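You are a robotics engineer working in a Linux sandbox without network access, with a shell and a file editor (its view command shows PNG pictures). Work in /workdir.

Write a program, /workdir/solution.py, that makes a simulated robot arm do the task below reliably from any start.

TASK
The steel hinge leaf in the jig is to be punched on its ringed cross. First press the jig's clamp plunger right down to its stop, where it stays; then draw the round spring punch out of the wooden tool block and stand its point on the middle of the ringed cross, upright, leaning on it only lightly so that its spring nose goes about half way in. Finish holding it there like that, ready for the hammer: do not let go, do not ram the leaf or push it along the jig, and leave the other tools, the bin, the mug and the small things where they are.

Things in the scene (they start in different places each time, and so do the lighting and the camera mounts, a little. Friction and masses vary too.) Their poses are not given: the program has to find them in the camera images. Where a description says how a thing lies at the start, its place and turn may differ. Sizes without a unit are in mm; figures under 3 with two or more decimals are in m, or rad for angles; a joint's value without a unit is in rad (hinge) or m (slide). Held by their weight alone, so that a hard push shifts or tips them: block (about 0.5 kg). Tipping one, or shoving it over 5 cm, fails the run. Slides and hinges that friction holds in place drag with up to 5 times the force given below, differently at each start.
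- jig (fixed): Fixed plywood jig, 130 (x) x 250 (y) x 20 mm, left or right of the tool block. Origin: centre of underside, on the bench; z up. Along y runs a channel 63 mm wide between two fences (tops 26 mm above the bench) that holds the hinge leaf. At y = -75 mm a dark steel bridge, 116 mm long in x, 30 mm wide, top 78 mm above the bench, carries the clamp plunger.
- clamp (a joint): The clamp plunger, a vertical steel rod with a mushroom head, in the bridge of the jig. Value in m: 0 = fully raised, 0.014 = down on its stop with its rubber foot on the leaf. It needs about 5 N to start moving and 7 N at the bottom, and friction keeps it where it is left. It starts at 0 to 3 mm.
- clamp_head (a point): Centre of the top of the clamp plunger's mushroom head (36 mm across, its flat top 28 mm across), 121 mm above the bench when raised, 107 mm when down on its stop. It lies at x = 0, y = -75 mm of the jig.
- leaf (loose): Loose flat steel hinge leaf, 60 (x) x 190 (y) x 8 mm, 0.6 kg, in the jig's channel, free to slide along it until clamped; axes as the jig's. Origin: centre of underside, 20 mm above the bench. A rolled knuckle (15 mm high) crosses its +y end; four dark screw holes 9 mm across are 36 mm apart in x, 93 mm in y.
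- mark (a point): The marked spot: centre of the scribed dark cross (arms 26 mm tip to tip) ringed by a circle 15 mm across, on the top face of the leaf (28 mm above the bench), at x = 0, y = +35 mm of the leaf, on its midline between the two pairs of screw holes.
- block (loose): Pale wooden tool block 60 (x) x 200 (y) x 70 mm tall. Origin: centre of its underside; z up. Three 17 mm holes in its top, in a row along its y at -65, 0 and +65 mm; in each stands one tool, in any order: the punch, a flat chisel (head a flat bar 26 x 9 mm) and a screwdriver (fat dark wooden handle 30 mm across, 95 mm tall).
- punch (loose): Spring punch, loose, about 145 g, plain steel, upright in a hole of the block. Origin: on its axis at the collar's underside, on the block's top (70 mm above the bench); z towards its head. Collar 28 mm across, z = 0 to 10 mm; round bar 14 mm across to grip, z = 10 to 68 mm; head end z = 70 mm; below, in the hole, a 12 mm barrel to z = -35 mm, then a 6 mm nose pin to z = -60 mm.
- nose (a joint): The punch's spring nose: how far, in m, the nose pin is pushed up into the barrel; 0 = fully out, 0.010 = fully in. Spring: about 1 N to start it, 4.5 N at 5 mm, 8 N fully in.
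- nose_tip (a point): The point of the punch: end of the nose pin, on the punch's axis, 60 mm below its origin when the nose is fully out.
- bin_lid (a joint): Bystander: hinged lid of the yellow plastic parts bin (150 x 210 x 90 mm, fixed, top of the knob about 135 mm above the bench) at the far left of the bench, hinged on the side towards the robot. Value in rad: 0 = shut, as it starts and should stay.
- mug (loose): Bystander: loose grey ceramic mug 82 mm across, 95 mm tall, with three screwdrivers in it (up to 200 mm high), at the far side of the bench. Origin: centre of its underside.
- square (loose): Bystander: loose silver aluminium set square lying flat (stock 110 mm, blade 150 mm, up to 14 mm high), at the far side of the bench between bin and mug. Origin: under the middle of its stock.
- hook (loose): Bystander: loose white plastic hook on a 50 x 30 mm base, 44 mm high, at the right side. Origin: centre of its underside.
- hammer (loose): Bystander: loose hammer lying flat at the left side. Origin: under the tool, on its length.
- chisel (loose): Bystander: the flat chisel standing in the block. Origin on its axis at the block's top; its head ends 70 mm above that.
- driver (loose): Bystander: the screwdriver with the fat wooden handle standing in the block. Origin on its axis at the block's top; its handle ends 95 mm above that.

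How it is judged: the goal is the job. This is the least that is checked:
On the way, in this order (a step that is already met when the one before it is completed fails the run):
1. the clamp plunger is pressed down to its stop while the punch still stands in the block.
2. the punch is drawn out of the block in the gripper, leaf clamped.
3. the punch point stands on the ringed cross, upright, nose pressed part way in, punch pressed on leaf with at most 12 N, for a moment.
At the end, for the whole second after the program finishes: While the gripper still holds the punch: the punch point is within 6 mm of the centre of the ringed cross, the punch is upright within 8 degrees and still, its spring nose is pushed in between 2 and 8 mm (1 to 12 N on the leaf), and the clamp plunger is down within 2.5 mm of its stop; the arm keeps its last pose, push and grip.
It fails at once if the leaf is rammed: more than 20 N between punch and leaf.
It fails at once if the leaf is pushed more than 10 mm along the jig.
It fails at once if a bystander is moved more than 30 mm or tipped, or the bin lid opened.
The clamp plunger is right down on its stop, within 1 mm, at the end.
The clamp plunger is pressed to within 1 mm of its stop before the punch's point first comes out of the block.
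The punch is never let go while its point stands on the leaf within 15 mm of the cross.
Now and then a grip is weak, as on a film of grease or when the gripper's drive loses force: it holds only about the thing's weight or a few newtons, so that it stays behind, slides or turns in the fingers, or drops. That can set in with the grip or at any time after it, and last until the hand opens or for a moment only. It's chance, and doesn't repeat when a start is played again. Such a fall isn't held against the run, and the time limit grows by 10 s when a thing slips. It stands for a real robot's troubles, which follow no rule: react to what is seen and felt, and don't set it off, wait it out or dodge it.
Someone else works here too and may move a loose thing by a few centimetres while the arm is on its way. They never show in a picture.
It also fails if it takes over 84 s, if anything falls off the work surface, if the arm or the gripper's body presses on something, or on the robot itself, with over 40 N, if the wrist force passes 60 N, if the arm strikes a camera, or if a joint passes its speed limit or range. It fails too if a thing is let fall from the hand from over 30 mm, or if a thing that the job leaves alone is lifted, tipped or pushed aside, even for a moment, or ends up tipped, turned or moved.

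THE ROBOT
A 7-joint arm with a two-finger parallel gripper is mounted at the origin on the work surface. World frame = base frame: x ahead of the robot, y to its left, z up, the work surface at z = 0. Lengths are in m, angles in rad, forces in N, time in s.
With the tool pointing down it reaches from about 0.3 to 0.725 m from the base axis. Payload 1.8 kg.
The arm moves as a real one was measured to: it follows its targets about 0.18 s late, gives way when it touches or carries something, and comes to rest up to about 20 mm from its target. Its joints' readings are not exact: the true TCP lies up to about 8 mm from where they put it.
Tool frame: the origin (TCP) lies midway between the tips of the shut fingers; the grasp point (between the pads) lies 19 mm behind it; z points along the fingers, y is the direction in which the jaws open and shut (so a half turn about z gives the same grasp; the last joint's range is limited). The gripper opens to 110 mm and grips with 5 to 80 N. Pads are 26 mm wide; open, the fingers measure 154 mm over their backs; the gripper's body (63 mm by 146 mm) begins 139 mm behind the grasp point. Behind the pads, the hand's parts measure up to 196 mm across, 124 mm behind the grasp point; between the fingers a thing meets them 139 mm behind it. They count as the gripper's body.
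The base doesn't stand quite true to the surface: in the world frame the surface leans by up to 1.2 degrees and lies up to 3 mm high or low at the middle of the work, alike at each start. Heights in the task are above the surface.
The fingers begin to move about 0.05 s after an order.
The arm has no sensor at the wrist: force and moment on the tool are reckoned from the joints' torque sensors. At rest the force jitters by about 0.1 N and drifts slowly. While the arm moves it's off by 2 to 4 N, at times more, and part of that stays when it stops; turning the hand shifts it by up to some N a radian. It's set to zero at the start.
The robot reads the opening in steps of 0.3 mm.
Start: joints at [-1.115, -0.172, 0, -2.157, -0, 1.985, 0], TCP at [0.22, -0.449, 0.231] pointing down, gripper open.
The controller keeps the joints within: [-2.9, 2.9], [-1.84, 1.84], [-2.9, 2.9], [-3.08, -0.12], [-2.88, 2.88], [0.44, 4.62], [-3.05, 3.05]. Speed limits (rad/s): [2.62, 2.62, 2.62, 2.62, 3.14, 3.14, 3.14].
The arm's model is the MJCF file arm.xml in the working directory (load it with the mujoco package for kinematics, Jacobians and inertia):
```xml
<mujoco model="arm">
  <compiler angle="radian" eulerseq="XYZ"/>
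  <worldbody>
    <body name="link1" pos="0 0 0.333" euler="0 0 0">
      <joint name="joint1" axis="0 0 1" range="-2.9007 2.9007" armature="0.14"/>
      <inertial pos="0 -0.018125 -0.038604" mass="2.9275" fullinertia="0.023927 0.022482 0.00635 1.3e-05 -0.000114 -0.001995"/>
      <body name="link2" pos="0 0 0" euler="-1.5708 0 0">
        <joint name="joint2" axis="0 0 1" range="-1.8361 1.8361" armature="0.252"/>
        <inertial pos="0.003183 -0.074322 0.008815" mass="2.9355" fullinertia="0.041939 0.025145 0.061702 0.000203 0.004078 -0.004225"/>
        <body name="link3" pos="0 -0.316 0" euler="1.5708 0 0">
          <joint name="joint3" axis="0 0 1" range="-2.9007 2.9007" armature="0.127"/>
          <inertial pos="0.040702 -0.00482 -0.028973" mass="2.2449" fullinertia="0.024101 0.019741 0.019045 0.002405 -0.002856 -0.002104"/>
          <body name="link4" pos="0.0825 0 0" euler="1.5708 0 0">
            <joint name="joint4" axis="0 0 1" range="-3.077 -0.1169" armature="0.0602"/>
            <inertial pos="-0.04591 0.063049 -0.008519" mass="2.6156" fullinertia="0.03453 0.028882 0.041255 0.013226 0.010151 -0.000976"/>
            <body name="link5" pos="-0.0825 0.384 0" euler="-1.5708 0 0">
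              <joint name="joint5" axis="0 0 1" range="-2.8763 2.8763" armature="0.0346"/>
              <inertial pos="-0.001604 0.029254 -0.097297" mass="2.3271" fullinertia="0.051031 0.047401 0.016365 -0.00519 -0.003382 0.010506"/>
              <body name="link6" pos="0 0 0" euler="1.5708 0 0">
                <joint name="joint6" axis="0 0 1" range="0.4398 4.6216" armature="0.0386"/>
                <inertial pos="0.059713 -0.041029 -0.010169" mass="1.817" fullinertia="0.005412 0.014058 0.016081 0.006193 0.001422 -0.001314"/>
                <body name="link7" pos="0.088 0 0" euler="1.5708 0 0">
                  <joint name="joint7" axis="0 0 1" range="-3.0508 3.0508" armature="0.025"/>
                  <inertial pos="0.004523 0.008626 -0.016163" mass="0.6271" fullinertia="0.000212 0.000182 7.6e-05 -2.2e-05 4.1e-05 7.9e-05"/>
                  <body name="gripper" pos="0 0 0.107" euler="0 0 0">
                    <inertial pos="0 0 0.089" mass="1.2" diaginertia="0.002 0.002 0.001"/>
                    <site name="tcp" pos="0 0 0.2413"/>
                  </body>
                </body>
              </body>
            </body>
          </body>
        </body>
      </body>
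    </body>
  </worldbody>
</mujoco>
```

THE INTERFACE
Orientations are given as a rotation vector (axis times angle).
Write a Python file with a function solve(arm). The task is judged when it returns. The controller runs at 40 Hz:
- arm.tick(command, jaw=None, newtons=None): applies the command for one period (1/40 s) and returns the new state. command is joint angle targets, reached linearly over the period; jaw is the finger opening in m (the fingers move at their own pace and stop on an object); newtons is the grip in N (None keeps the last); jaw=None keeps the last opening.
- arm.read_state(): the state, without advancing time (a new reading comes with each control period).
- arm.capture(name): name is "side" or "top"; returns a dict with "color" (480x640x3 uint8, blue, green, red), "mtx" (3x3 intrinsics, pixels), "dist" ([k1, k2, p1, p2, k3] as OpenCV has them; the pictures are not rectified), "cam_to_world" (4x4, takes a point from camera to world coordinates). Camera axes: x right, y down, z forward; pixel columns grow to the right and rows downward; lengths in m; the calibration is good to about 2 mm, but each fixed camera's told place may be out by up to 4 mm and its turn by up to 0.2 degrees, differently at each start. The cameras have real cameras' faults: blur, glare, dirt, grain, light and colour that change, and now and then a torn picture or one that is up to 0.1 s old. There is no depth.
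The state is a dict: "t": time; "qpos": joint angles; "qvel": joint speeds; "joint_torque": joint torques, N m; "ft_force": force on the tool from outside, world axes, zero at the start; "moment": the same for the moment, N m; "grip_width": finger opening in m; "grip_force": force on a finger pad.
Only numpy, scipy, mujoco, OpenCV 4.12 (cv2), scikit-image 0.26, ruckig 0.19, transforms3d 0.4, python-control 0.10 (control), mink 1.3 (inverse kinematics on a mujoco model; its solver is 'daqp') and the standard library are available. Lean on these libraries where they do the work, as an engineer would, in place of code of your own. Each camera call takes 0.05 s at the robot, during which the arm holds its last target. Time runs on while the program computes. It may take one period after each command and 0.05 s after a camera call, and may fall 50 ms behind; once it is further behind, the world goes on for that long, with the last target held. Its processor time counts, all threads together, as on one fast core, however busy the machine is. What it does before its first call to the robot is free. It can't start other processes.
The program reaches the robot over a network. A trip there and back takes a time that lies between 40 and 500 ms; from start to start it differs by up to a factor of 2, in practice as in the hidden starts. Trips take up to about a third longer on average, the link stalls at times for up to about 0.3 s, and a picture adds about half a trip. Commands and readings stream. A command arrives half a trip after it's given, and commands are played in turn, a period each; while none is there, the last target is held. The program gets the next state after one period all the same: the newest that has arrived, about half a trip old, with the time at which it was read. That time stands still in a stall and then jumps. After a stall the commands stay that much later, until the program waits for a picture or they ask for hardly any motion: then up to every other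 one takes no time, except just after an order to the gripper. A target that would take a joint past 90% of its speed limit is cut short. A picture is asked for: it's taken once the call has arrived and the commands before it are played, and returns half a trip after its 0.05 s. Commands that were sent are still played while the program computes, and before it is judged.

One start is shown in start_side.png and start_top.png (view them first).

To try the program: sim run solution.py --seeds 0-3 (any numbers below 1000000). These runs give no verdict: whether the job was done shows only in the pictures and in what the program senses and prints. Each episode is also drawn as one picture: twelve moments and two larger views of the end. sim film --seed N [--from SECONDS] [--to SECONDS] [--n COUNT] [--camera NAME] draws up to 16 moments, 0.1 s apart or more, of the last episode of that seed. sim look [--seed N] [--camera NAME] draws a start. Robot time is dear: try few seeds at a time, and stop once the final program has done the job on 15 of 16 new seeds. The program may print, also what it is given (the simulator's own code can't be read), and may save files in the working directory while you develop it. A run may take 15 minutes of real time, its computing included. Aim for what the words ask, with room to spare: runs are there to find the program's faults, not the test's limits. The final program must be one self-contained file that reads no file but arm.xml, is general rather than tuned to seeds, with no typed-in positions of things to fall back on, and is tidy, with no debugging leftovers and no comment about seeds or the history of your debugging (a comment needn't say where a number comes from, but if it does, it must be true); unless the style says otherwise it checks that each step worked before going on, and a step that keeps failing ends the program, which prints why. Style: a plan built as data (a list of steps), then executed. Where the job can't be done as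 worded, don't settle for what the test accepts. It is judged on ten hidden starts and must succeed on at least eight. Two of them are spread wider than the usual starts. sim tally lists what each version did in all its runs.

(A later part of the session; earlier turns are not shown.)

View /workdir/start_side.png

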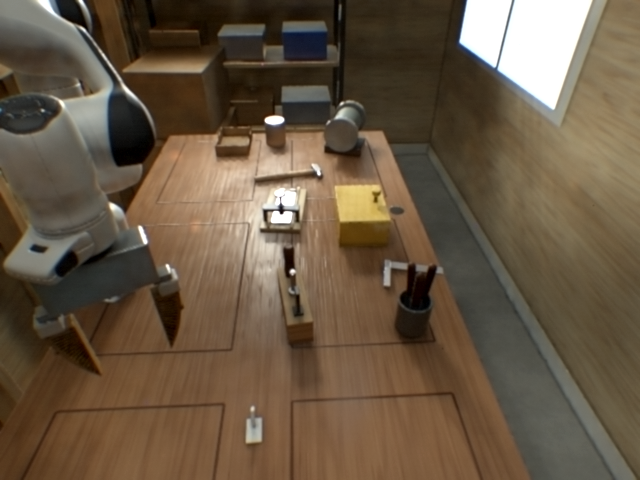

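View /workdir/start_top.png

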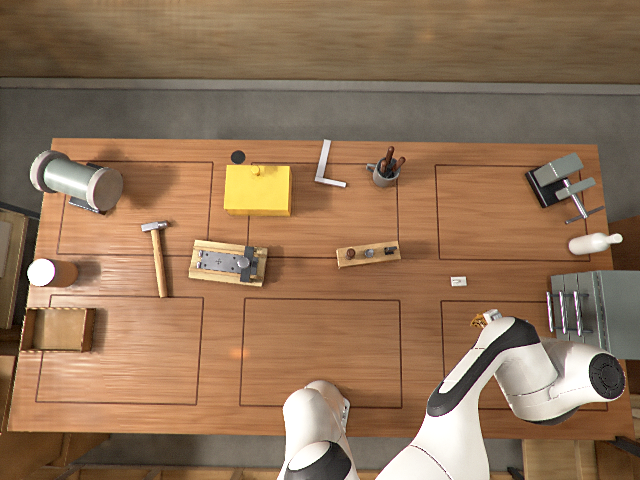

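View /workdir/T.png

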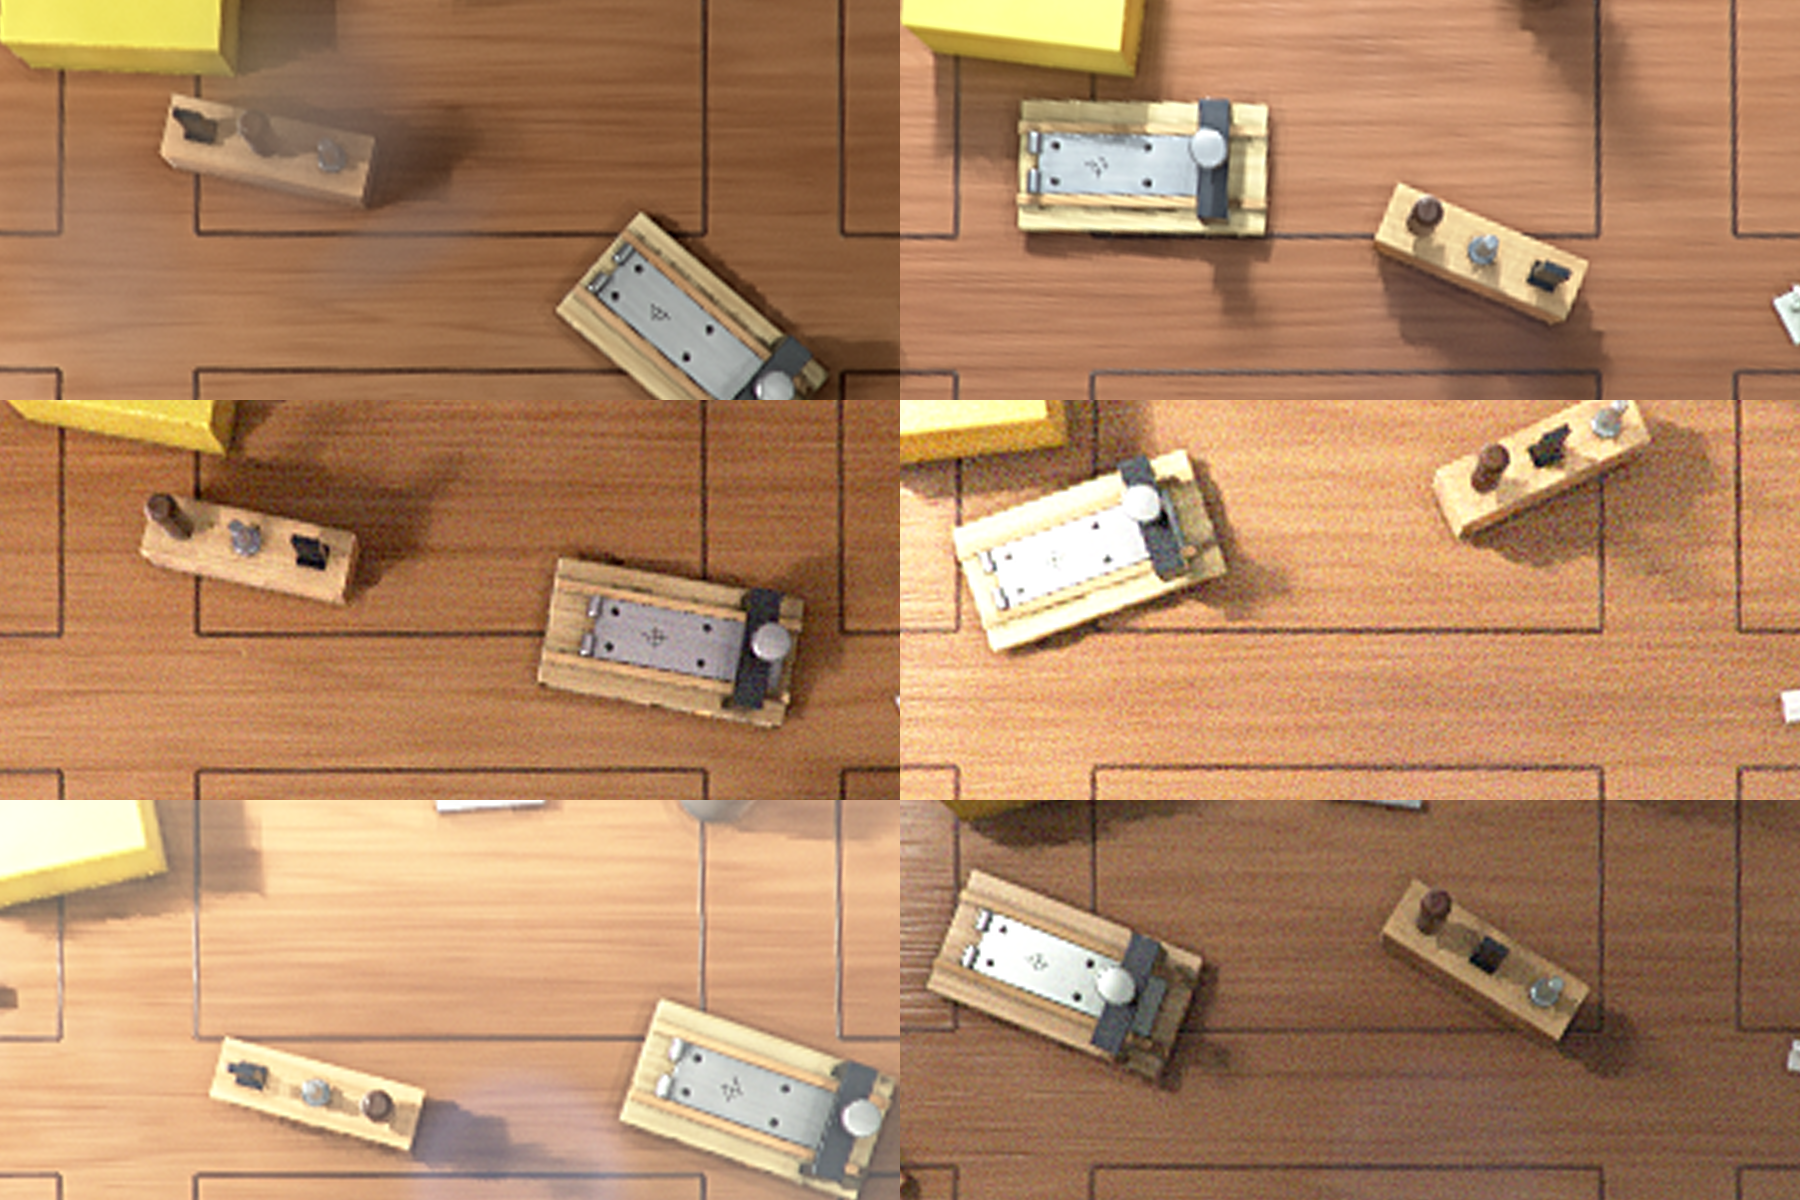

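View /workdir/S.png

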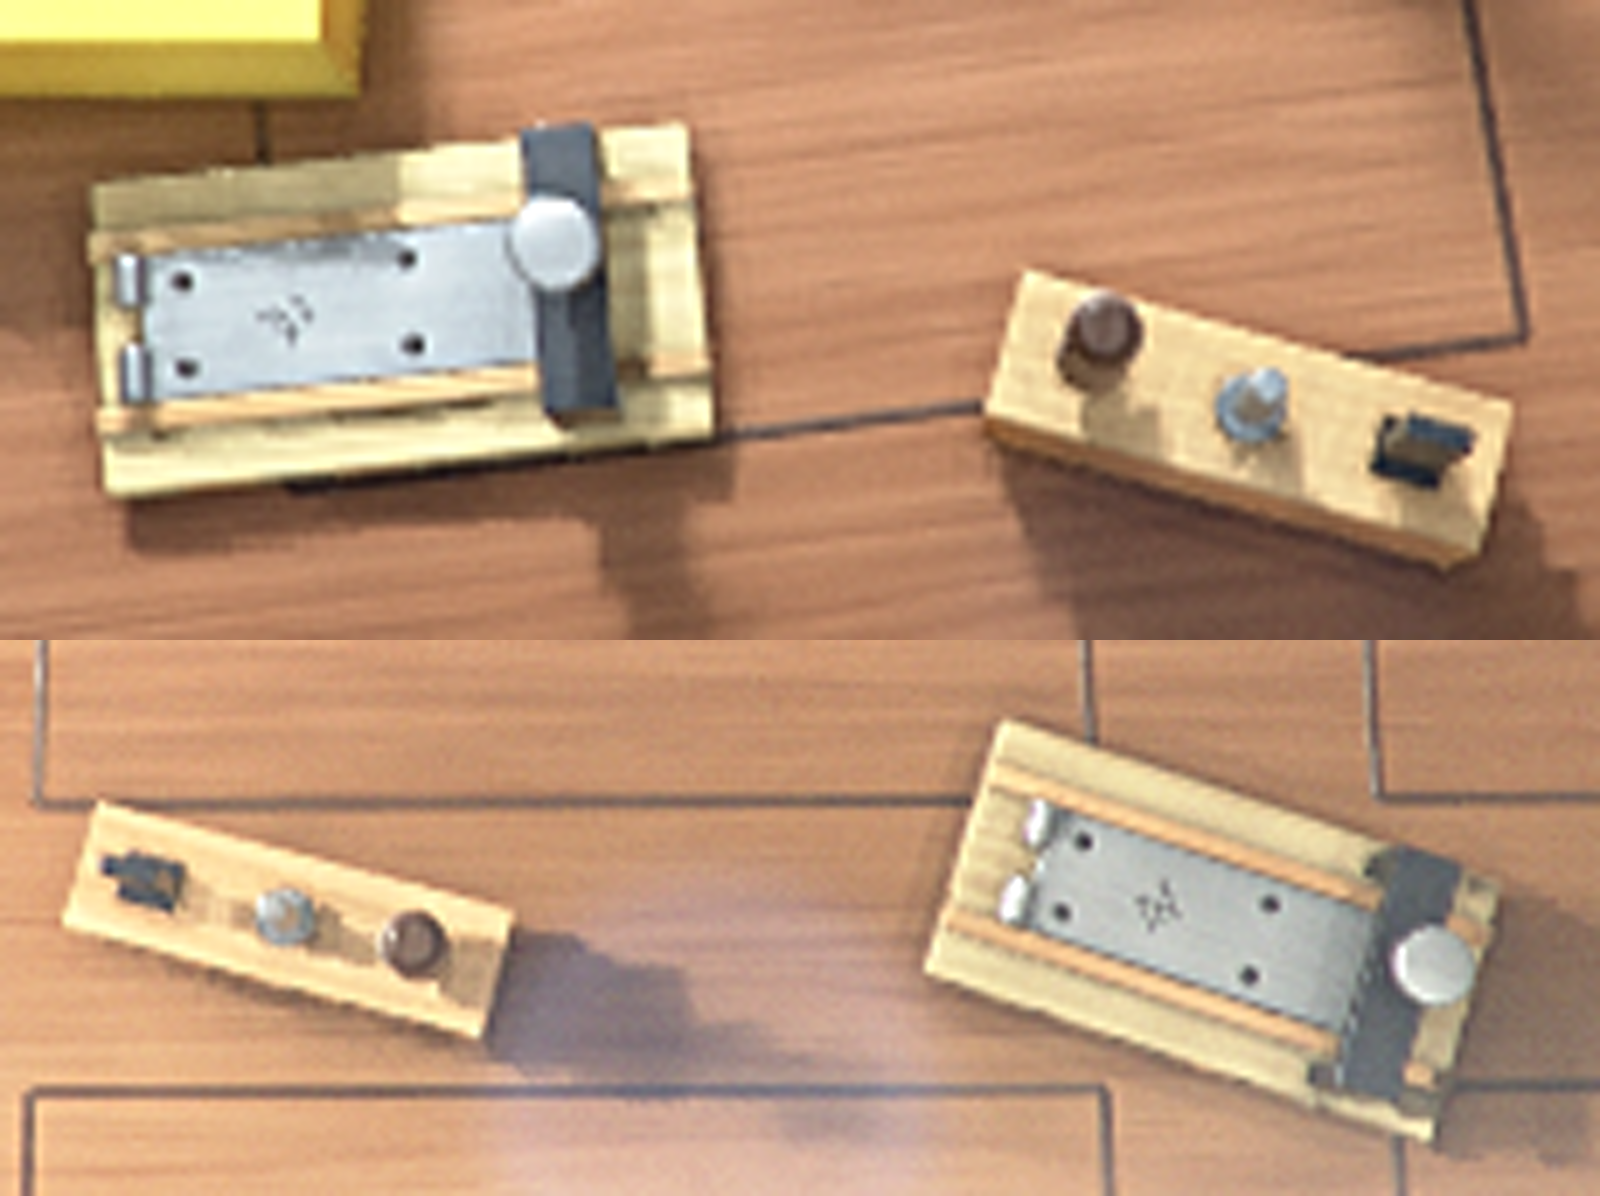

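```bash
cd /workdir; cat > vis.py <<'E'
import cv2, numpy as np
from scipy.optimize import minimize
cv2.setNumThreads(1)

LEAF_TOP=0.028; BLOCK_TOP=0.070
HOLES=np.array([[x,y,LEAF_TOP] for x in(-.018,.018) for y in(-.0465,.0465)])

def blur(a,s): return cv2.GaussianBlur(a,(0,0),s)
def place(pose,pts):
    x,y,a=pose[:3]; c,s=np.cos(a),np.sin(a)
    return np.asarray(pts,float)@np.array([[c,s,0],[-s,c,0],[0,0,1]])+[x,y,0]
class View:
    def __init__(s,shots):
        s.img=np.median([c['color'] for c in shots],0).astype('f4')
        c=shots[0]; s.K=np.array(c['mtx']); s.dist=np.array(c['dist']); T=np.array(c['cam_to_world']); s.R=T[:3,:3]; s.eye=T[:3,3]
        s.log=np.log(s.img+12); s.lum=s.log.mean(2); s.cold=s.log[...,0]-s.log[...,2]
    def project(s,P):
        p=(np.asarray(P)-s.eye)@s.R; x=p[...,0]/p[...,2]; y=p[...,1]/p[...,2]
        k1,k2,p1,p2,k3=s.dist; r=x*x+y*y; g=1+r*(k1+r*(k2+r*k3))
        return np.stack([s.K[0,0]*(x*g+2*p1*x*y+p2*(r+2*x*x))+s.K[0,2], s.K[1,1]*(y*g+p1*(r+2*y*y)+2*p2*x*y)+s.K[1,2]],-1)
    def sample(s,img,P):
        uv=s.project(P).astype('f4'); sh=uv.shape[:-1]
        uv=uv.reshape(-1,sh[-1],2)
        return cv2.remap(img,uv,None,cv2.INTER_CUBIC,borderMode=cv2.BORDER_REPLICATE).reshape(sh+img.shape[2:])
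RES=.003
GX=np.arange(.15,.90,RES); GY=np.arange(-.66,.66,RES)
def plan(v,img,z):
    X,Y=np.meshgrid(GX,GY,indexing='ij'); return v.sample(img,np.stack([X,Y,X*0+z],-1))
M=42
def shifted(m,p):
    i,j=np.rint(np.asarray(p[:2])/RES).astype(int)
    return m[M+i:m.shape[0]-M+i,M+j:m.shape[1]-M+j]
def search(score,yaws):
    best=(-1e9,)
    for a in yaws:
        sc=score(a); i,j=np.unravel_index(sc.argmax(),sc.shape)
        if sc[i,j]>best[0]: best=(sc[i,j],np.array([GX[M+i],GY[M+j],a]))
    return best
def polish(f,x0,steps):
    x0=np.array(x0,float); steps=np.array(steps); n=len(x0)
    r=minimize(lambda u:-f(x0+u*steps),np.zeros(n),method='Nelder-Mead',options=dict(initial_simplex=np.vstack([np.zeros(n),np.eye(n)]),xatol=.03,fatol=1e9,maxfev=300))
    return x0+r.x*steps,-r.fun
def find_leaf(v):
    spots=blur(v.lum,2.2)-blur(v.lum,.8)
    spot=np.clip(plan(v,spots,LEAF_TOP),-.05,.12)/.12
    cold=blur(v.cold,1.5); grey=np.clip((plan(v,cold,LEAF_TOP)-plan(v,blur(v.cold,20),LEAF_TOP))/.15,-1,1)
    def score(a):
        h=[shifted(spot,p) for p in place((0,0,a),HOLES)]
        g=[shifted(grey,p) for p in place((0,0,a),[[x,y,0] for x in(-.018,.018) for y in(-.025,0,.025)])]
        return sum(h)/4+np.minimum.reduce(h)+sum(g)/6
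    sc,pose=search(score,np.radians(np.arange(-90,90,3)))
    pose,f=polish(lambda p:v.sample(spots,place(p,HOLES)).mean(),pose,[.002,.002,.03])
    return pose,sc,f
E
cat > t1.py <<'E'
import pickle,time
from vis import *
R=[];A=[]
for k in range(14):
    o=pickle.load(open(f'd/g{k}.pkl','rb')); t=time.time()
    v=View([c for n,c in o if n=='top']); p,sc,f=find_leaf(v); print(k,p.round(4),sc,f,time.time()-t)
    X,Y=np.meshgrid(np.arange(.08,-.08,-.0005),np.arange(.13,-.2,-.0005),indexing='ij')
    im=v.sample(v.img,place(p,np.stack([X,Y,X*0+.028],-1))); A.append(im); R.append(cv2.resize(im,None,fx=.5,fy=.5))
m=np.mean(A,0); R.append(cv2.resize(m,None,fx=.5,fy=.5))
g=m.mean(2)[160-36:160+36,260-50:260+50]; bg=np.median(g); w=np.clip(bg-g-3,0,None)
print((w*X[124:196,210:310]).sum()/w.sum(),(w*Y[124:196,210:310]).sum()/w.sum())
cv2.imwrite('T.png',np.vstack([np.hstack(R[i*4:i*4+4]) for i in range(3)]+[np.hstack(R[12:]+[R[0]*0]),cv2.resize(m,None,fx=2,fy=2)]))
E
python t1.py
```

View /workdir/T.png

```text
0 [ 0.3875 -0.2118 -0.7097] 3.0 0.6334294676780701 0.19367456436157227
1 [ 0.5357  0.2486 -0.0188] 3.0 0.4816398024559021 0.14297199249267578
2 [ 0.5186 -0.1543 -0.2257] 3.0 0.5725530982017517 0.1453995704650879
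3 [ 0.4318  0.2049 -1.5161] 3.0 0.2858579158782959 0.14073491096496582
4 [ 0.5111 -0.181  -0.4788] 3.0 0.573764443397522 0.14264893531799316
5 [ 0.4803  0.1589 -0.0801] 3.0 0.3874082565307617 0.14301371574401855
6 [ 0.5404  0.1445 -0.7857] 3.0 0.1640247106552124 0.1534581184387207
7 [ 0.4969  0.2819 -0.0401] 3.0 0.5382400751113892 0.1304466724395752
8 [ 0.4777 -0.2554 -1.4432] 3.0 0.25249946117401123 0.13103437423706055
9 [ 0.5707  0.2051 -1.597 ] 3.0 0.25996899604797363 0.13619232177734375
10 [ 0.5978 -0.1195 -0.0855] 3.0 0.5123079419136047 0.1294701099395752
11 [ 0.581   0.0296 -1.2582] 3.0 0.22081756591796875 0.14453530311584473
12 [ 0.4099 -0.2854 -0.3315] 3.0 0.3673521876335144 0.13364386558532715
13 [ 0.5368  0.31   -0.3731] 3.0 0.541096568107605 0.14534306526184082
0.004210684396508706 -0.0026147211518645005
[ WARN:0@3.106] global loadsave.cpp:1063 imwrite_ Unsupported depth image for selected encoder is fallbacked to CV_8U.
```

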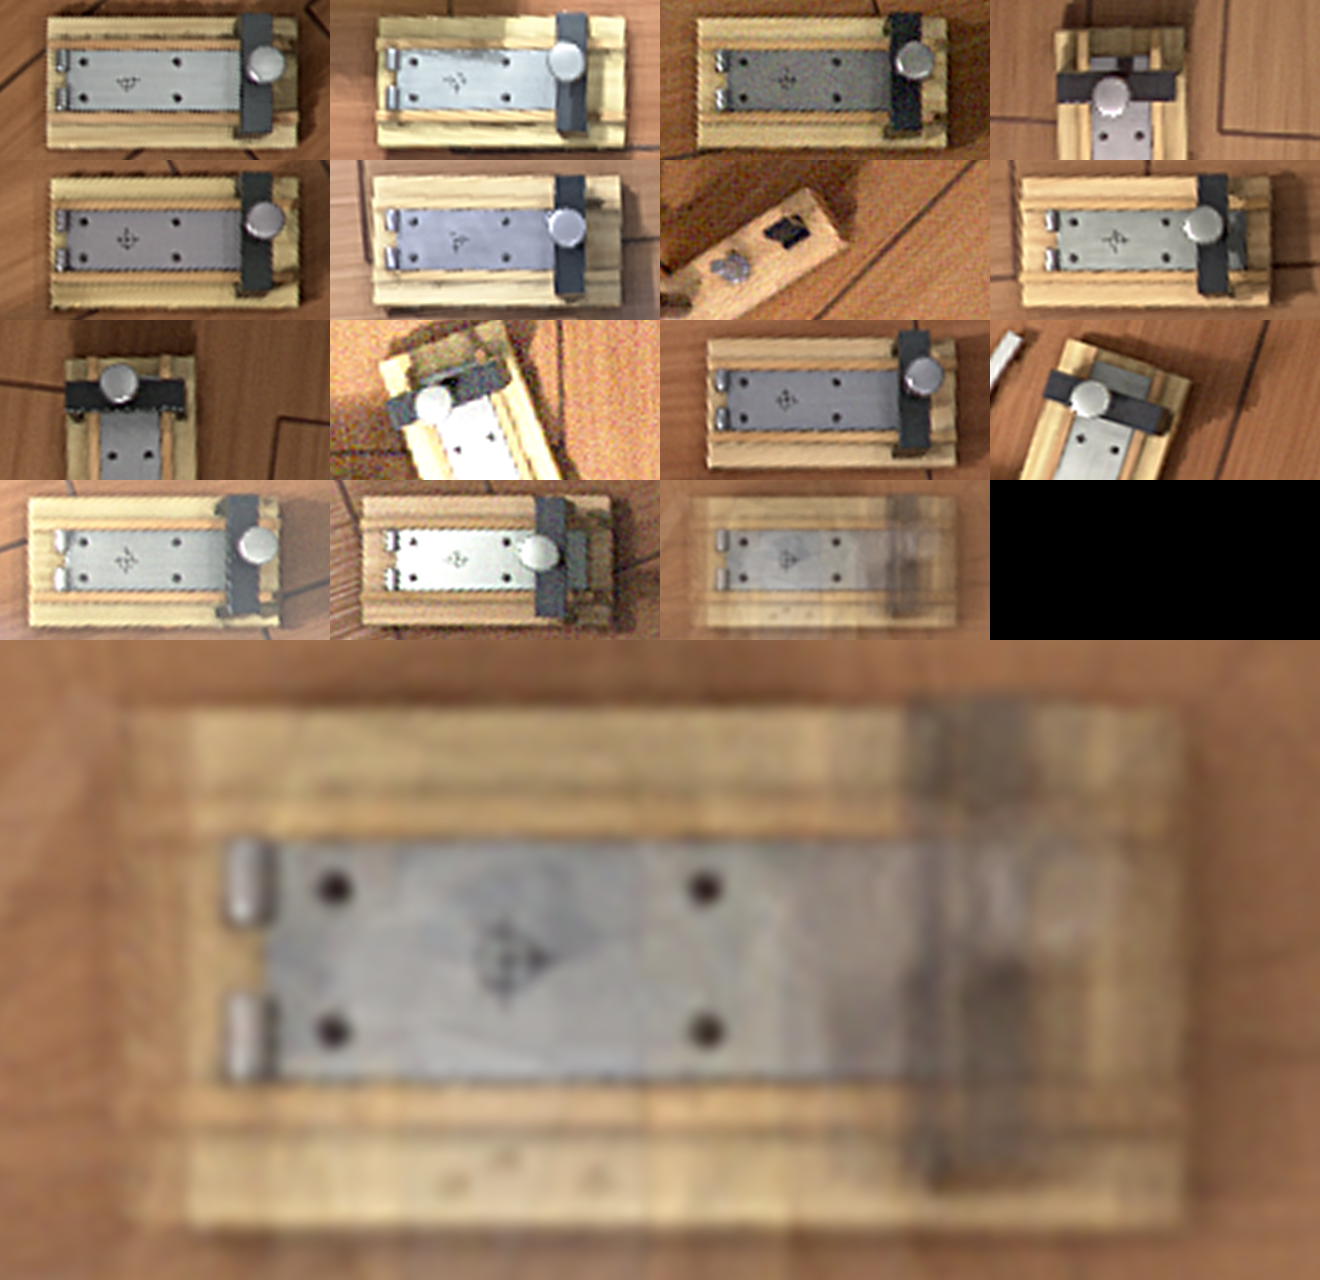

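```bash
cd /workdir; python - <<'E'
s=open('vis.py').read()
s=s[:s.index('def find_leaf')]
s+='''
def peaks(score,yaws,count):
    best=None
    for a in yaws:
        sc=score(a)
        if best is None: best,yaw=sc.copy(),np.full(sc.shape,a)
        yaw[sc>best]=a; np.maximum(best,sc,out=best)
    out=[]
    for _ in range(count):
        i,j=np.unravel_index(best.argmax(),best.shape)
        out.append(np.array([GX[M+i],GY[M+j],yaw[i,j]])); best[max(i-5,0):i+6,max(j-5,0):j+7]=-9
    return out
def ring(r,z,n=24):
    a=np.arange(n)*2*np.pi/n; return np.stack([r*np.cos(a),r*np.sin(a),a*0+z],-1)
def patch(xs,ys,z): return np.array([[x,y,z] for x in xs for y in ys])
def outline(w,l,z,n=4,m=5):
    c=np.array([[w,l,z],[-w,l,z],[-w,-l,z],[w,-l,z]]); P=[];N=[]
    for i in range(4):
        a,b=c[i],c[(i+1)%4]; d=(b-a)/np.linalg.norm(b-a); k=n if abs(d[1])>.5 else 2
        t=np.linspace(.05,.95,k*m)[:,None]
        P.append(a+t*(b-a)); N.append(t*0+[d[1],-d[0],0])
    return np.vstack(P).reshape(-1,m,3),np.vstack(N).reshape(-1,m,3)
def edge(v,pose,shape,gap=.002,soft=.15):
    P,N=shape
    a,b=v.sample(v.smooth,place(pose,np.stack([P-gap*N,P+gap*N])))
    d=np.linalg.norm((a-b).mean(1),axis=-1)
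    return np.mean(d/(d+soft))
def find_jig(v):
    lum=blur(v.lum,.7)
    k=np.zeros((7,7),'u1'); cv2.circle(k,(3,3),3,1,1)
    spots=cv2.erode(lum,k)-lum
    spot=np.sqrt(np.clip(cv2.dilate(plan(v,spots,LEAF_TOP),np.ones((2,2))),0,.4))
    grey=np.clip(plan(v,blur(v.cold,1.5)-blur(v.cold,20),LEAF_TOP),-.3,.3)
    def score(a):
        return (sum(shifted(spot,p) for p in place((0,0,a),HOLES))/4+
                sum(shifted(grey,p) for p in place((0,0,a),patch((-.018,.018),(-.025,0,.025),0)))/6)
    dog=blur(v.lum,2.2)-blur(v.lum,.8)
    best=(-9,)
    for p in peaks(score,np.radians(np.arange(-90,90,3)),4):
        p,_=polish(lambda p:v.sample(dog,place(p,HOLES)).mean(),p,[.002,.002,.03])
        holes=np.sort(v.sample(spots,place(p,HOLES)))[1]
        for flip in(0,np.pi):
            q=p+[0,0,flip]
            for y in np.arange(-.14,-.075,.003):
                bridge=v.sample(lum,place(q,patch((-.05,-.04,.04,.05),(y-.009,y,y+.009),.078))).mean()
                wood=v.sample(lum,place(q,patch((-.055,.055),(-.03,0,.03),.02))).mean()
                head=v.sample(lum,place(q,ring(.009,.119,8)+[0,y,0])).mean()
                sc=min(wood,head)-bridge+.3*(head-bridge)+3*min(holes,.25)
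                if sc>best[0]: best=(sc,q,y,holes)
    sc,leaf,y,holes=best
    h0=place(leaf,[0,y,0])
    R=ring(.018,.115).reshape(-1,2,3); shape=(R,R*[1,1,0]/.018)
    c=[polish(lambda p:edge(v,(*p,0),shape,soft=.4),h0[:2]+d,[.002,.002]) for d in [(0,0),(.004,0),(-.004,0),(0,.004),(0,-.004)]]
    head,hs=max(c,key=lambda r:r[1])
    return leaf,head,(sc,holes,hs)
SLOTS=np.array([[0,y,0] for y in(-.065,0,.065)])
def find_block(v,jig):
    flat=blur(plan(v,v.log,BLOCK_TOP),.8)
    gx,gy=np.gradient(flat,axis=(0,1))
    J=[(gx*gx).sum(2),(gx*gy).sum(2),(gy*gy).sum(2)]
    warm=plan(v,v.img[...,2],.09); warm=np.log(blur(warm,1.5)+12)
    cold=plan(v,blur(v.cold,1.2),.085)
    tool=np.clip(cv2.medianBlur(warm,5)*0+blur(warm,7)-warm,0,.3)+np.clip(cold-blur(cold,7),0,.3)
    X,Y=np.meshgrid(GX,GY,indexing='ij'); tool[np.hypot(X-jig[0],Y-jig[1])<.09]=-1
    def score(a):
        c,s=np.cos(a),np.sin(a)
        ex=np.sqrt(np.abs(c*c*J[0]+2*c*s*J[1]+s*s*J[2])); ey=np.sqrt(np.abs(s*s*J[0]-2*c*s*J[1]+c*c*J[2]))
        ex=ex/(ex+.1); ey=ey/(ey+.1)
        e=sum(shifted(ex,p) for p in place((0,0,a),patch((-.03,.03),np.linspace(-.085,.085,6),0)))
        e=e+sum(shifted(ey,p) for p in place((0,0,a),patch((-.018,0,.018),(-.1,.1),0)))
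        t=[shifted(tool,p) for p in place((0,0,a),SLOTS)]
        gap=sum(shifted(tool,p) for p in place((0,0,a),patch((0,),(-.0325,.0325),0)))
        return e/18+sum(t)/3+np.minimum.reduce(t)-gap/2
    shape=outline(.03,.1,BLOCK_TOP)
    res=[]
    for p in peaks(score,np.radians(np.arange(-90,90,3)),3):
        c=[polish(lambda p:edge(v,p,shape),p+d,[.002,.002,.02]) for d in [(0,0,0),(.004,0,0),(-.004,0,0),(0,.004,0),(0,-.004,0)]]
        q,e=max(c,key=lambda r:r[1])
        body=np.vstack([ring(.009,.08,8),ring(.004,.10,4),ring(.003,.12,4)])
        col=np.array([v.sample(v.smooth,place(q,body+s)).mean(0) for s in SLOTS])
        wood=np.array([np.median(v.sample(v.smooth,place(q,ring(.024,BLOCK_TOP)+s)),0) for s in SLOTS])
        rel=col-wood
        res.append((q,e,rel))
    return res
'''
s=s.replace("s.lum=s.log","s.smooth=blur(s.log,.6); s.lum=s.log")
open('vis.py','w').write(s)
E
cat > t1.py <<'E'
import pickle,time
from vis import *
np.set_printoptions(precision=3,suppress=True,linewidth=200)
R=[]
def dots(im,v,P,c):
    for u in v.project(P).reshape(-1,2): cv2.circle(im,tuple(np.rint((u+.5)*4-.5).astype(int)),1,c,-1)
for k in range(14):
    o=pickle.load(open(f'd/g{k}.pkl','rb')); t=time.time()
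    v=View([c for n,c in o if n=='top']); p,h,sc=find_jig(v); t1=time.time()-t
    res=find_block(v,p); q,e,rel=res[0]
    print(k,p,place((0,0,-p[2]),[*(h-p[:2]),0])[:2]*1000,np.array(sc),round(t1,2),round(time.time()-t,2),'|',q,np.array([r[1] for r in res]),rel[:,0],rel[:,0]-rel[:,2])
    im=cv2.resize(v.img.astype('u1'),None,fx=4,fy=4,interpolation=cv2.INTER_CUBIC)
    dots(im,v,place(p,HOLES),(0,255,0)); dots(im,v,place((*h,0),ring(.018,.115)),(0,0,255)); dots(im,v,place(q,outline(.03,.1,.07)[0]),(255,0,0)); dots(im,v,place(q,SLOTS+[0,0,.08]),(0,255,0))
    for c in (place(p,[0,-.03,.03]),place(q,[0,0,.07])):
        u=(v.project(c)*4).astype(int); R.append(im[u[1]-105:u[1]+105,u[0]-170:u[0]+170])
R+=[R[0]*0]*2
cv2.imwrite('T.png',np.vstack([np.hstack(R[i*5:i*5+5]) for i in range(6)]))
E
python t1.py
```

View /workdir/T.png

```text
0 [ 0.387 -0.212 -0.71 ] [   0.011 -115.625] [1.677 0.831 0.674] 0.14 0.4 | [ 0.302 -0.21  -0.337] [0.444 0.378 0.636] [ 0.048  0.117 -0.217] [ 0.469  0.023 -0.02 ]
1 [ 0.536  0.249 -0.021] [   2.068 -114.102] [1.558 0.572 0.575] 0.13 0.47 | [ 0.446 -0.125 -0.395] [0.807 0.452 0.471] [-0.68  -0.05  -0.865] [ 0.4    0.411 -0.037]
2 [ 0.519 -0.154 -0.225] [   1.413 -106.774] [2.071 0.747 0.678] 0.22 0.67 | [ 0.465 -0.239  0.575] [0.483 0.795 0.389] [-0.558 -0.091 -0.001] [-0.326  0.363  0.04 ]
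3 [0.423 0.307 0.081] [   1.051 -100.947] [1.922 0.652 0.627] 0.13 0.37 | [ 0.435 -0.136 -0.216] [0.815 0.343 0.415] [ 0.249 -0.368 -0.751] [0.514 0.03  0.612]
4 [ 0.511 -0.181 -0.478] [   0.687 -119.685] [1.925 0.754 0.63 ] 0.12 0.35 | [ 0.522  0.161 -0.415] [0.803 0.454 0.407] [-1.066 -0.636 -0.36 ] [-0.449  0.28   0.281]
5 [ 0.48   0.159 -0.08 ] [   2.244 -110.85 ] [1.888 0.485 0.646] 0.12 0.36 | [ 0.59  -0.224 -0.248] [0.688 0.449 0.447] [-0.561 -0.588 -0.148] [0.288 0.032 0.356]
6 [ 0.463 -0.208 -0.174] [  0.853 -88.769] [2.003 0.854 0.707] 0.13 0.36 | [ 0.546  0.197 -0.128] [0.638 0.542 0.501] [-0.949  0.014 -0.47 ] [ 0.401  0.422 -0.054]
7 [ 0.497  0.282 -0.039] [  1.072 -98.006] [1.894 0.716 0.661] 0.12 0.36 | [ 0.591 -0.119  0.387] [0.739 0.375 0.544] [-0.007 -0.477 -0.828] [ 0.228 -0.033  0.207]
8 [ 0.464 -0.154  0.149] [  1.077 -94.821] [2.228 0.73  0.671] 0.13 0.38 | [ 0.548  0.159 -0.139] [0.74  0.449 0.349] [ 0.092 -0.939 -1.962] [ 0.448  0.198 -0.681]
9 [0.542 0.292 0.339] [   1.482 -103.939] [1.798 0.299 0.542] 0.13 0.38 | [0.5   0.201 0.76 ] [0.508 0.51  0.498] [-0.103  0.359 -0.508] [-0.1    0.277 -0.142]
10 [ 0.598 -0.12  -0.086] [   1.145 -115.475] [1.781 0.622 0.623] 0.13 0.38 | [0.487 0.215 0.491] [0.609 0.547 0.416] [-0.684  0.113 -0.981] [-0.04   0.601  0.247]
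11 [ 0.589  0.125 -0.016] [  2.026 -88.118] [1.941 0.755 0.669] 0.13 0.37 | [ 0.629  0.042 -1.191] [0.495 0.476 0.416] [ 0.15  -0.304  0.16 ] [0.352 0.432 0.279]
12 [ 0.41  -0.285 -0.332] [   2.216 -100.345] [1.531 0.438 0.572] 0.12 0.37 | [ 0.405  0.129 -0.261] [0.781 0.332 0.407] [-0.461  0.019 -0.424] [0.123 0.304 0.303]
13 [ 0.537  0.31  -0.374] [  0.566 -97.851] [1.649 0.78  0.533] 0.14 0.39 | [ 0.534 -0.13  -0.549] [0.775 0.489 0.457] [ 0.17  -0.775 -0.781] [ 0.462  0.243 -0.039]
```

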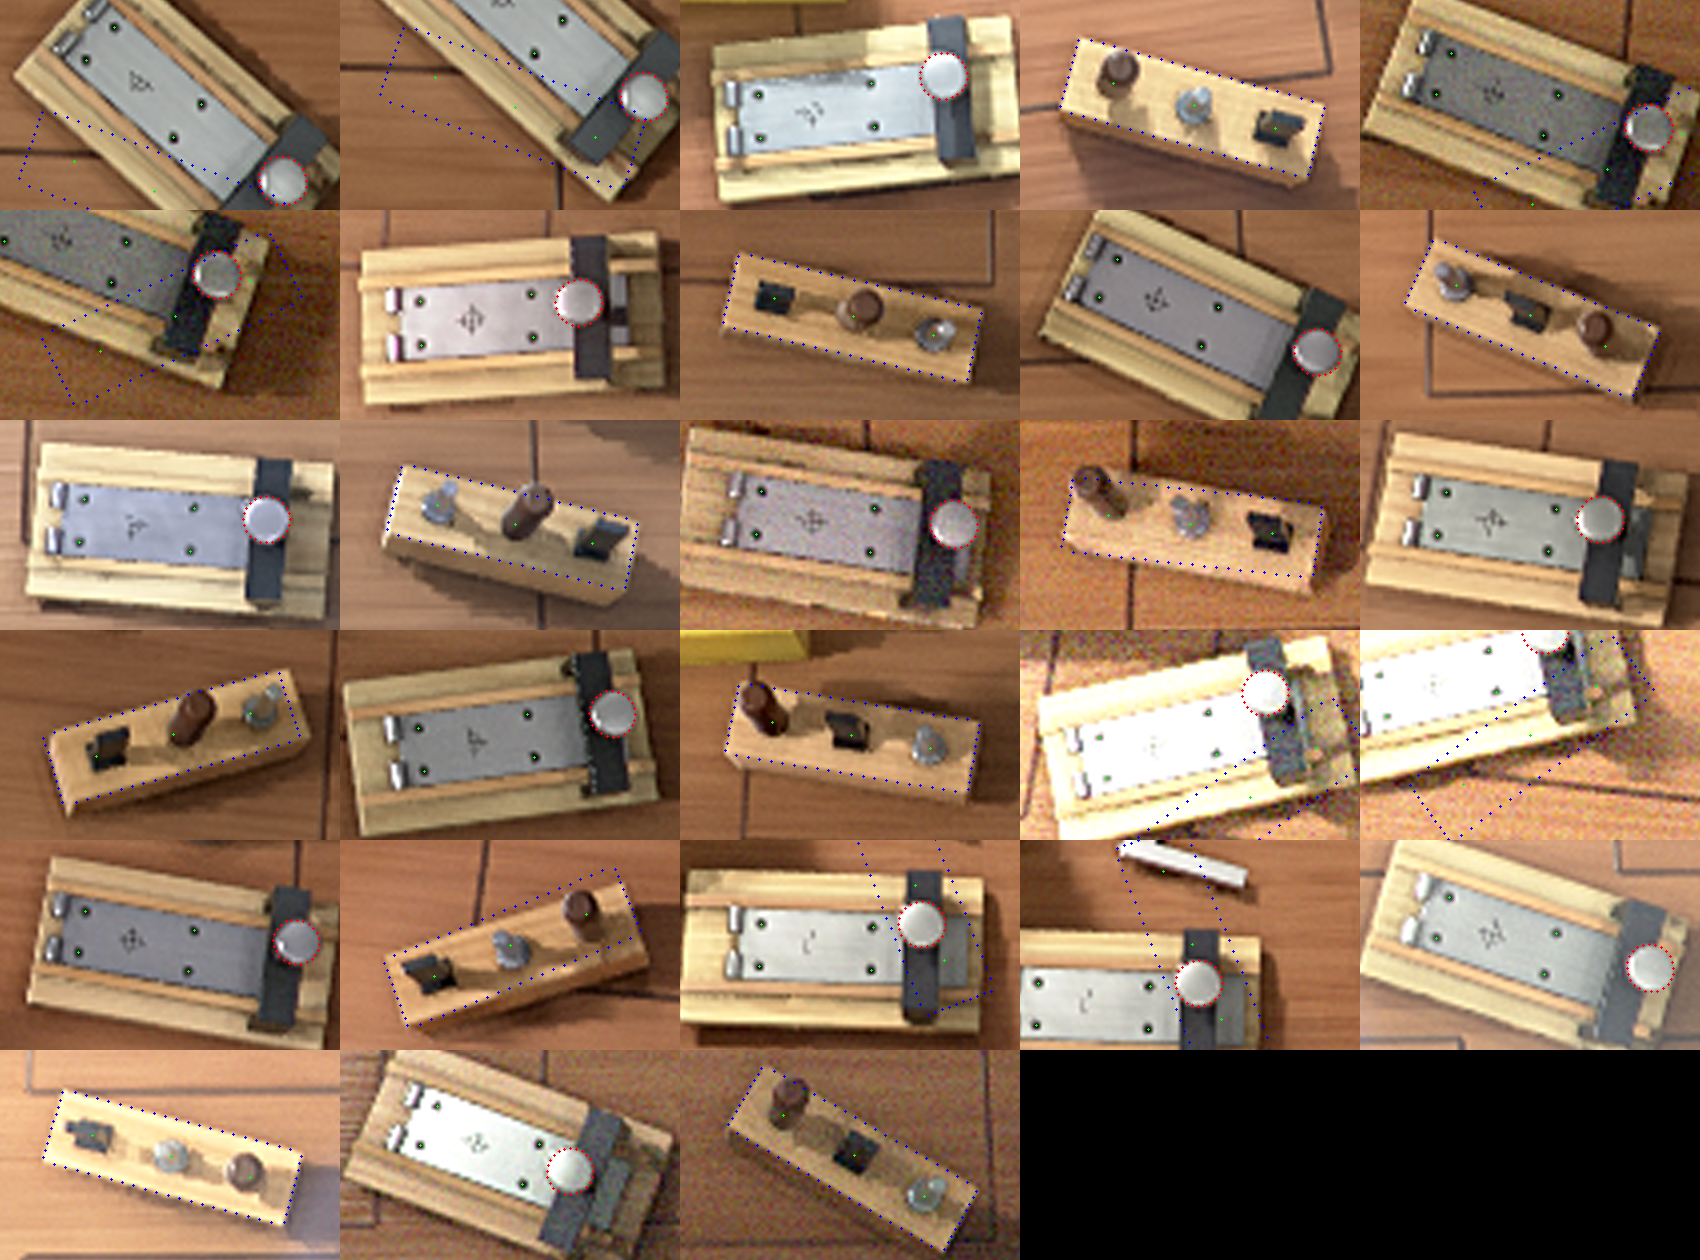

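```bash
cd /workdir; python - <<'E'
s=open('vis.py').read()
s=s[:s.index('def find_block')]
s+='''
def step(v,img,pose,shape,gap=.0025,soft=.12):
    P,N=shape
    a,b=v.sample(img,place(pose,np.stack([P-gap*N,P+gap*N])))
    d=(a-b).mean(1)
    return np.mean(d/(np.abs(d)+soft))
def find_block(v,jig):
    pale=v.smooth[...,1].copy()
    gx,gy=np.gradient(blur(plan(v,pale,BLOCK_TOP),.8))
    red=blur(v.log[...,2],1.); cold=blur(v.cold,1.)
    disc=cv2.getStructuringElement(cv2.MORPH_ELLIPSE,(15,15))
    odd=np.clip(cv2.morphologyEx(red,cv2.MORPH_BLACKHAT,disc),0,.6)+np.clip(cv2.morphologyEx(cold,cv2.MORPH_TOPHAT,disc),0,.6)
    odd=blur(odd,1.5)
    tool=np.minimum(plan(v,odd,.085),.5)
    X,Y=np.meshgrid(GX,GY,indexing='ij'); c=place(jig,[0,-.03,0])
    L=place((0,0,-jig[2]),np.stack([X-c[0],Y-c[1],X*0],-1))
    tool[(abs(L[...,0])<.075)&(abs(L[...,1])<.135)]=-1
    def score(a):
        c,s=np.cos(a),np.sin(a)
        ex,ey=c*gx+s*gy,c*gy-s*gx
        ex=ex/(abs(ex)+.05); ey=ey/(abs(ey)+.05)
        e=0
        for sg in(-1,1):
            e=e-sg*sum(shifted(ex,p) for p in place((0,0,a),patch((sg*.03,),np.linspace(-.085,.085,6),0)))
            e=e-sg*sum(shifted(ey,p) for p in place((0,0,a),patch((-.018,0,.018),(sg*.1,),0)))
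        return e/18+np.minimum.reduce([shifted(tool,p) for p in place((0,0,a),SLOTS)])
    shape=outline(.03,.1,BLOCK_TOP)
    res=[]
    for p in peaks(score,np.radians(np.arange(-90,90,3)),3):
        f=lambda p:step(v,pale,p,shape)+.5*v.sample(odd,place(p,SLOTS+[0,0,.082])).mean()
        q,e=polish(f,p,[.002,.002,.02])
        body=np.vstack([ring(.009,.08,8),ring(.004,.10,4),ring(.003,.12,4)])
        col=np.array([v.sample(v.smooth,place(q,body+s)).mean(0) for s in SLOTS])
        wood=np.array([np.median(v.sample(v.smooth,place(q,ring(.024,BLOCK_TOP)+s)),0) for s in SLOTS])
        rel=col-wood
        res.append((q,step(v,pale,q,shape),rel))
    return res
'''
open('vis.py','w').write(s)
E
python t1.py
```

View /workdir/T.png

```text
0 [ 0.387 -0.212 -0.71 ] [   0.011 -115.625] [1.677 0.831 0.674] 0.14 0.31 | [ 0.477  0.518 -1.488] [0.37  0.615 0.318] [-0.161 -0.19  -0.374] [ 0.038  0.009 -0.068]
1 [ 0.536  0.249 -0.021] [   2.068 -114.102] [1.558 0.572 0.575] 0.13 0.34 | [ 0.445 -0.126 -0.401] [0.792 0.374 0.341] [-0.692 -0.054 -0.853] [ 0.388  0.411 -0.03 ]
2 [ 0.519 -0.154 -0.225] [   1.413 -106.774] [2.071 0.747 0.678] 0.18 0.45 | [ 0.523  0.253 -0.272] [0.691 0.477 0.617] [-0.88  -0.138 -1.342] [ 0.262  0.218 -0.294]
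3 [0.423 0.307 0.081] [   1.051 -100.947] [1.922 0.652 0.627] 0.19 0.4 | [ 0.435 -0.135 -0.217] [0.797 0.327 0.371] [ 0.247 -0.364 -0.755] [0.514 0.028 0.613]
4 [ 0.511 -0.181 -0.478] [   0.687 -119.685] [1.925 0.754 0.63 ] 0.11 0.27 | [ 0.522  0.161 -0.416] [0.787 0.436 0.35 ] [-1.06  -0.634 -0.354] [-0.436  0.281  0.285]
5 [ 0.48   0.159 -0.08 ] [   2.244 -110.85 ] [1.888 0.485 0.646] 0.12 0.27 | [ 0.589 -0.224 -0.248] [0.659 0.461 0.431] [-0.578 -0.601 -0.159] [0.281 0.032 0.352]
6 [ 0.463 -0.208 -0.174] [  0.853 -88.769] [2.003 0.854 0.707] 0.13 0.29 | [ 0.546  0.197 -0.191] [0.524 0.446 0.352] [-0.994  0.005 -0.684] [ 0.331  0.419 -0.096]
7 [ 0.497  0.282 -0.039] [  1.072 -98.006] [1.894 0.716 0.661] 0.12 0.28 | [ 0.594 -0.124  0.375] [0.697 0.405 0.38 ] [ 0.028 -0.663 -0.986] [ 0.268 -0.104  0.29 ]
8 [ 0.464 -0.154  0.149] [  1.077 -94.821] [2.228 0.73  0.671] 0.12 0.28 | [ 0.548  0.159 -0.136] [0.711 0.498 0.34 ] [ 0.091 -0.947 -1.958] [ 0.448  0.194 -0.677]
9 [0.542 0.292 0.339] [   1.482 -103.939] [1.798 0.299 0.542] 0.12 0.28 | [ 0.636 -0.186  0.43 ] [0.677 0.494 0.464] [-0.154 -0.942 -1.28 ] [ 0.23   0.137 -0.501]
10 [ 0.598 -0.12  -0.086] [   1.145 -115.475] [1.781 0.622 0.623] 0.13 0.29 | [0.483 0.21  0.387] [0.684 0.44  0.35 ] [-0.813 -0.055 -0.963] [-0.195  0.532  0.278]
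11 [ 0.589  0.125 -0.016] [  2.026 -88.118] [1.941 0.755 0.669] 0.13 0.29 | [ 0.646 -0.208 -0.069] [0.723 0.404 0.43 ] [-0.104 -1.302 -1.106] [ 0.244  0.118 -0.276]
12 [ 0.41  -0.285 -0.332] [   2.216 -100.345] [1.531 0.438 0.572] 0.12 0.28 | [ 0.405  0.129 -0.26 ] [0.772 0.302 0.278] [-0.463  0.016 -0.428] [0.121 0.302 0.299]
13 [ 0.537  0.31  -0.374] [  0.566 -97.851] [1.649 0.78  0.533] 0.13 0.3 | [ 0.534 -0.13  -0.548] [0.765 0.417 0.289] [ 0.165 -0.773 -0.776] [ 0.456  0.239 -0.037]
```

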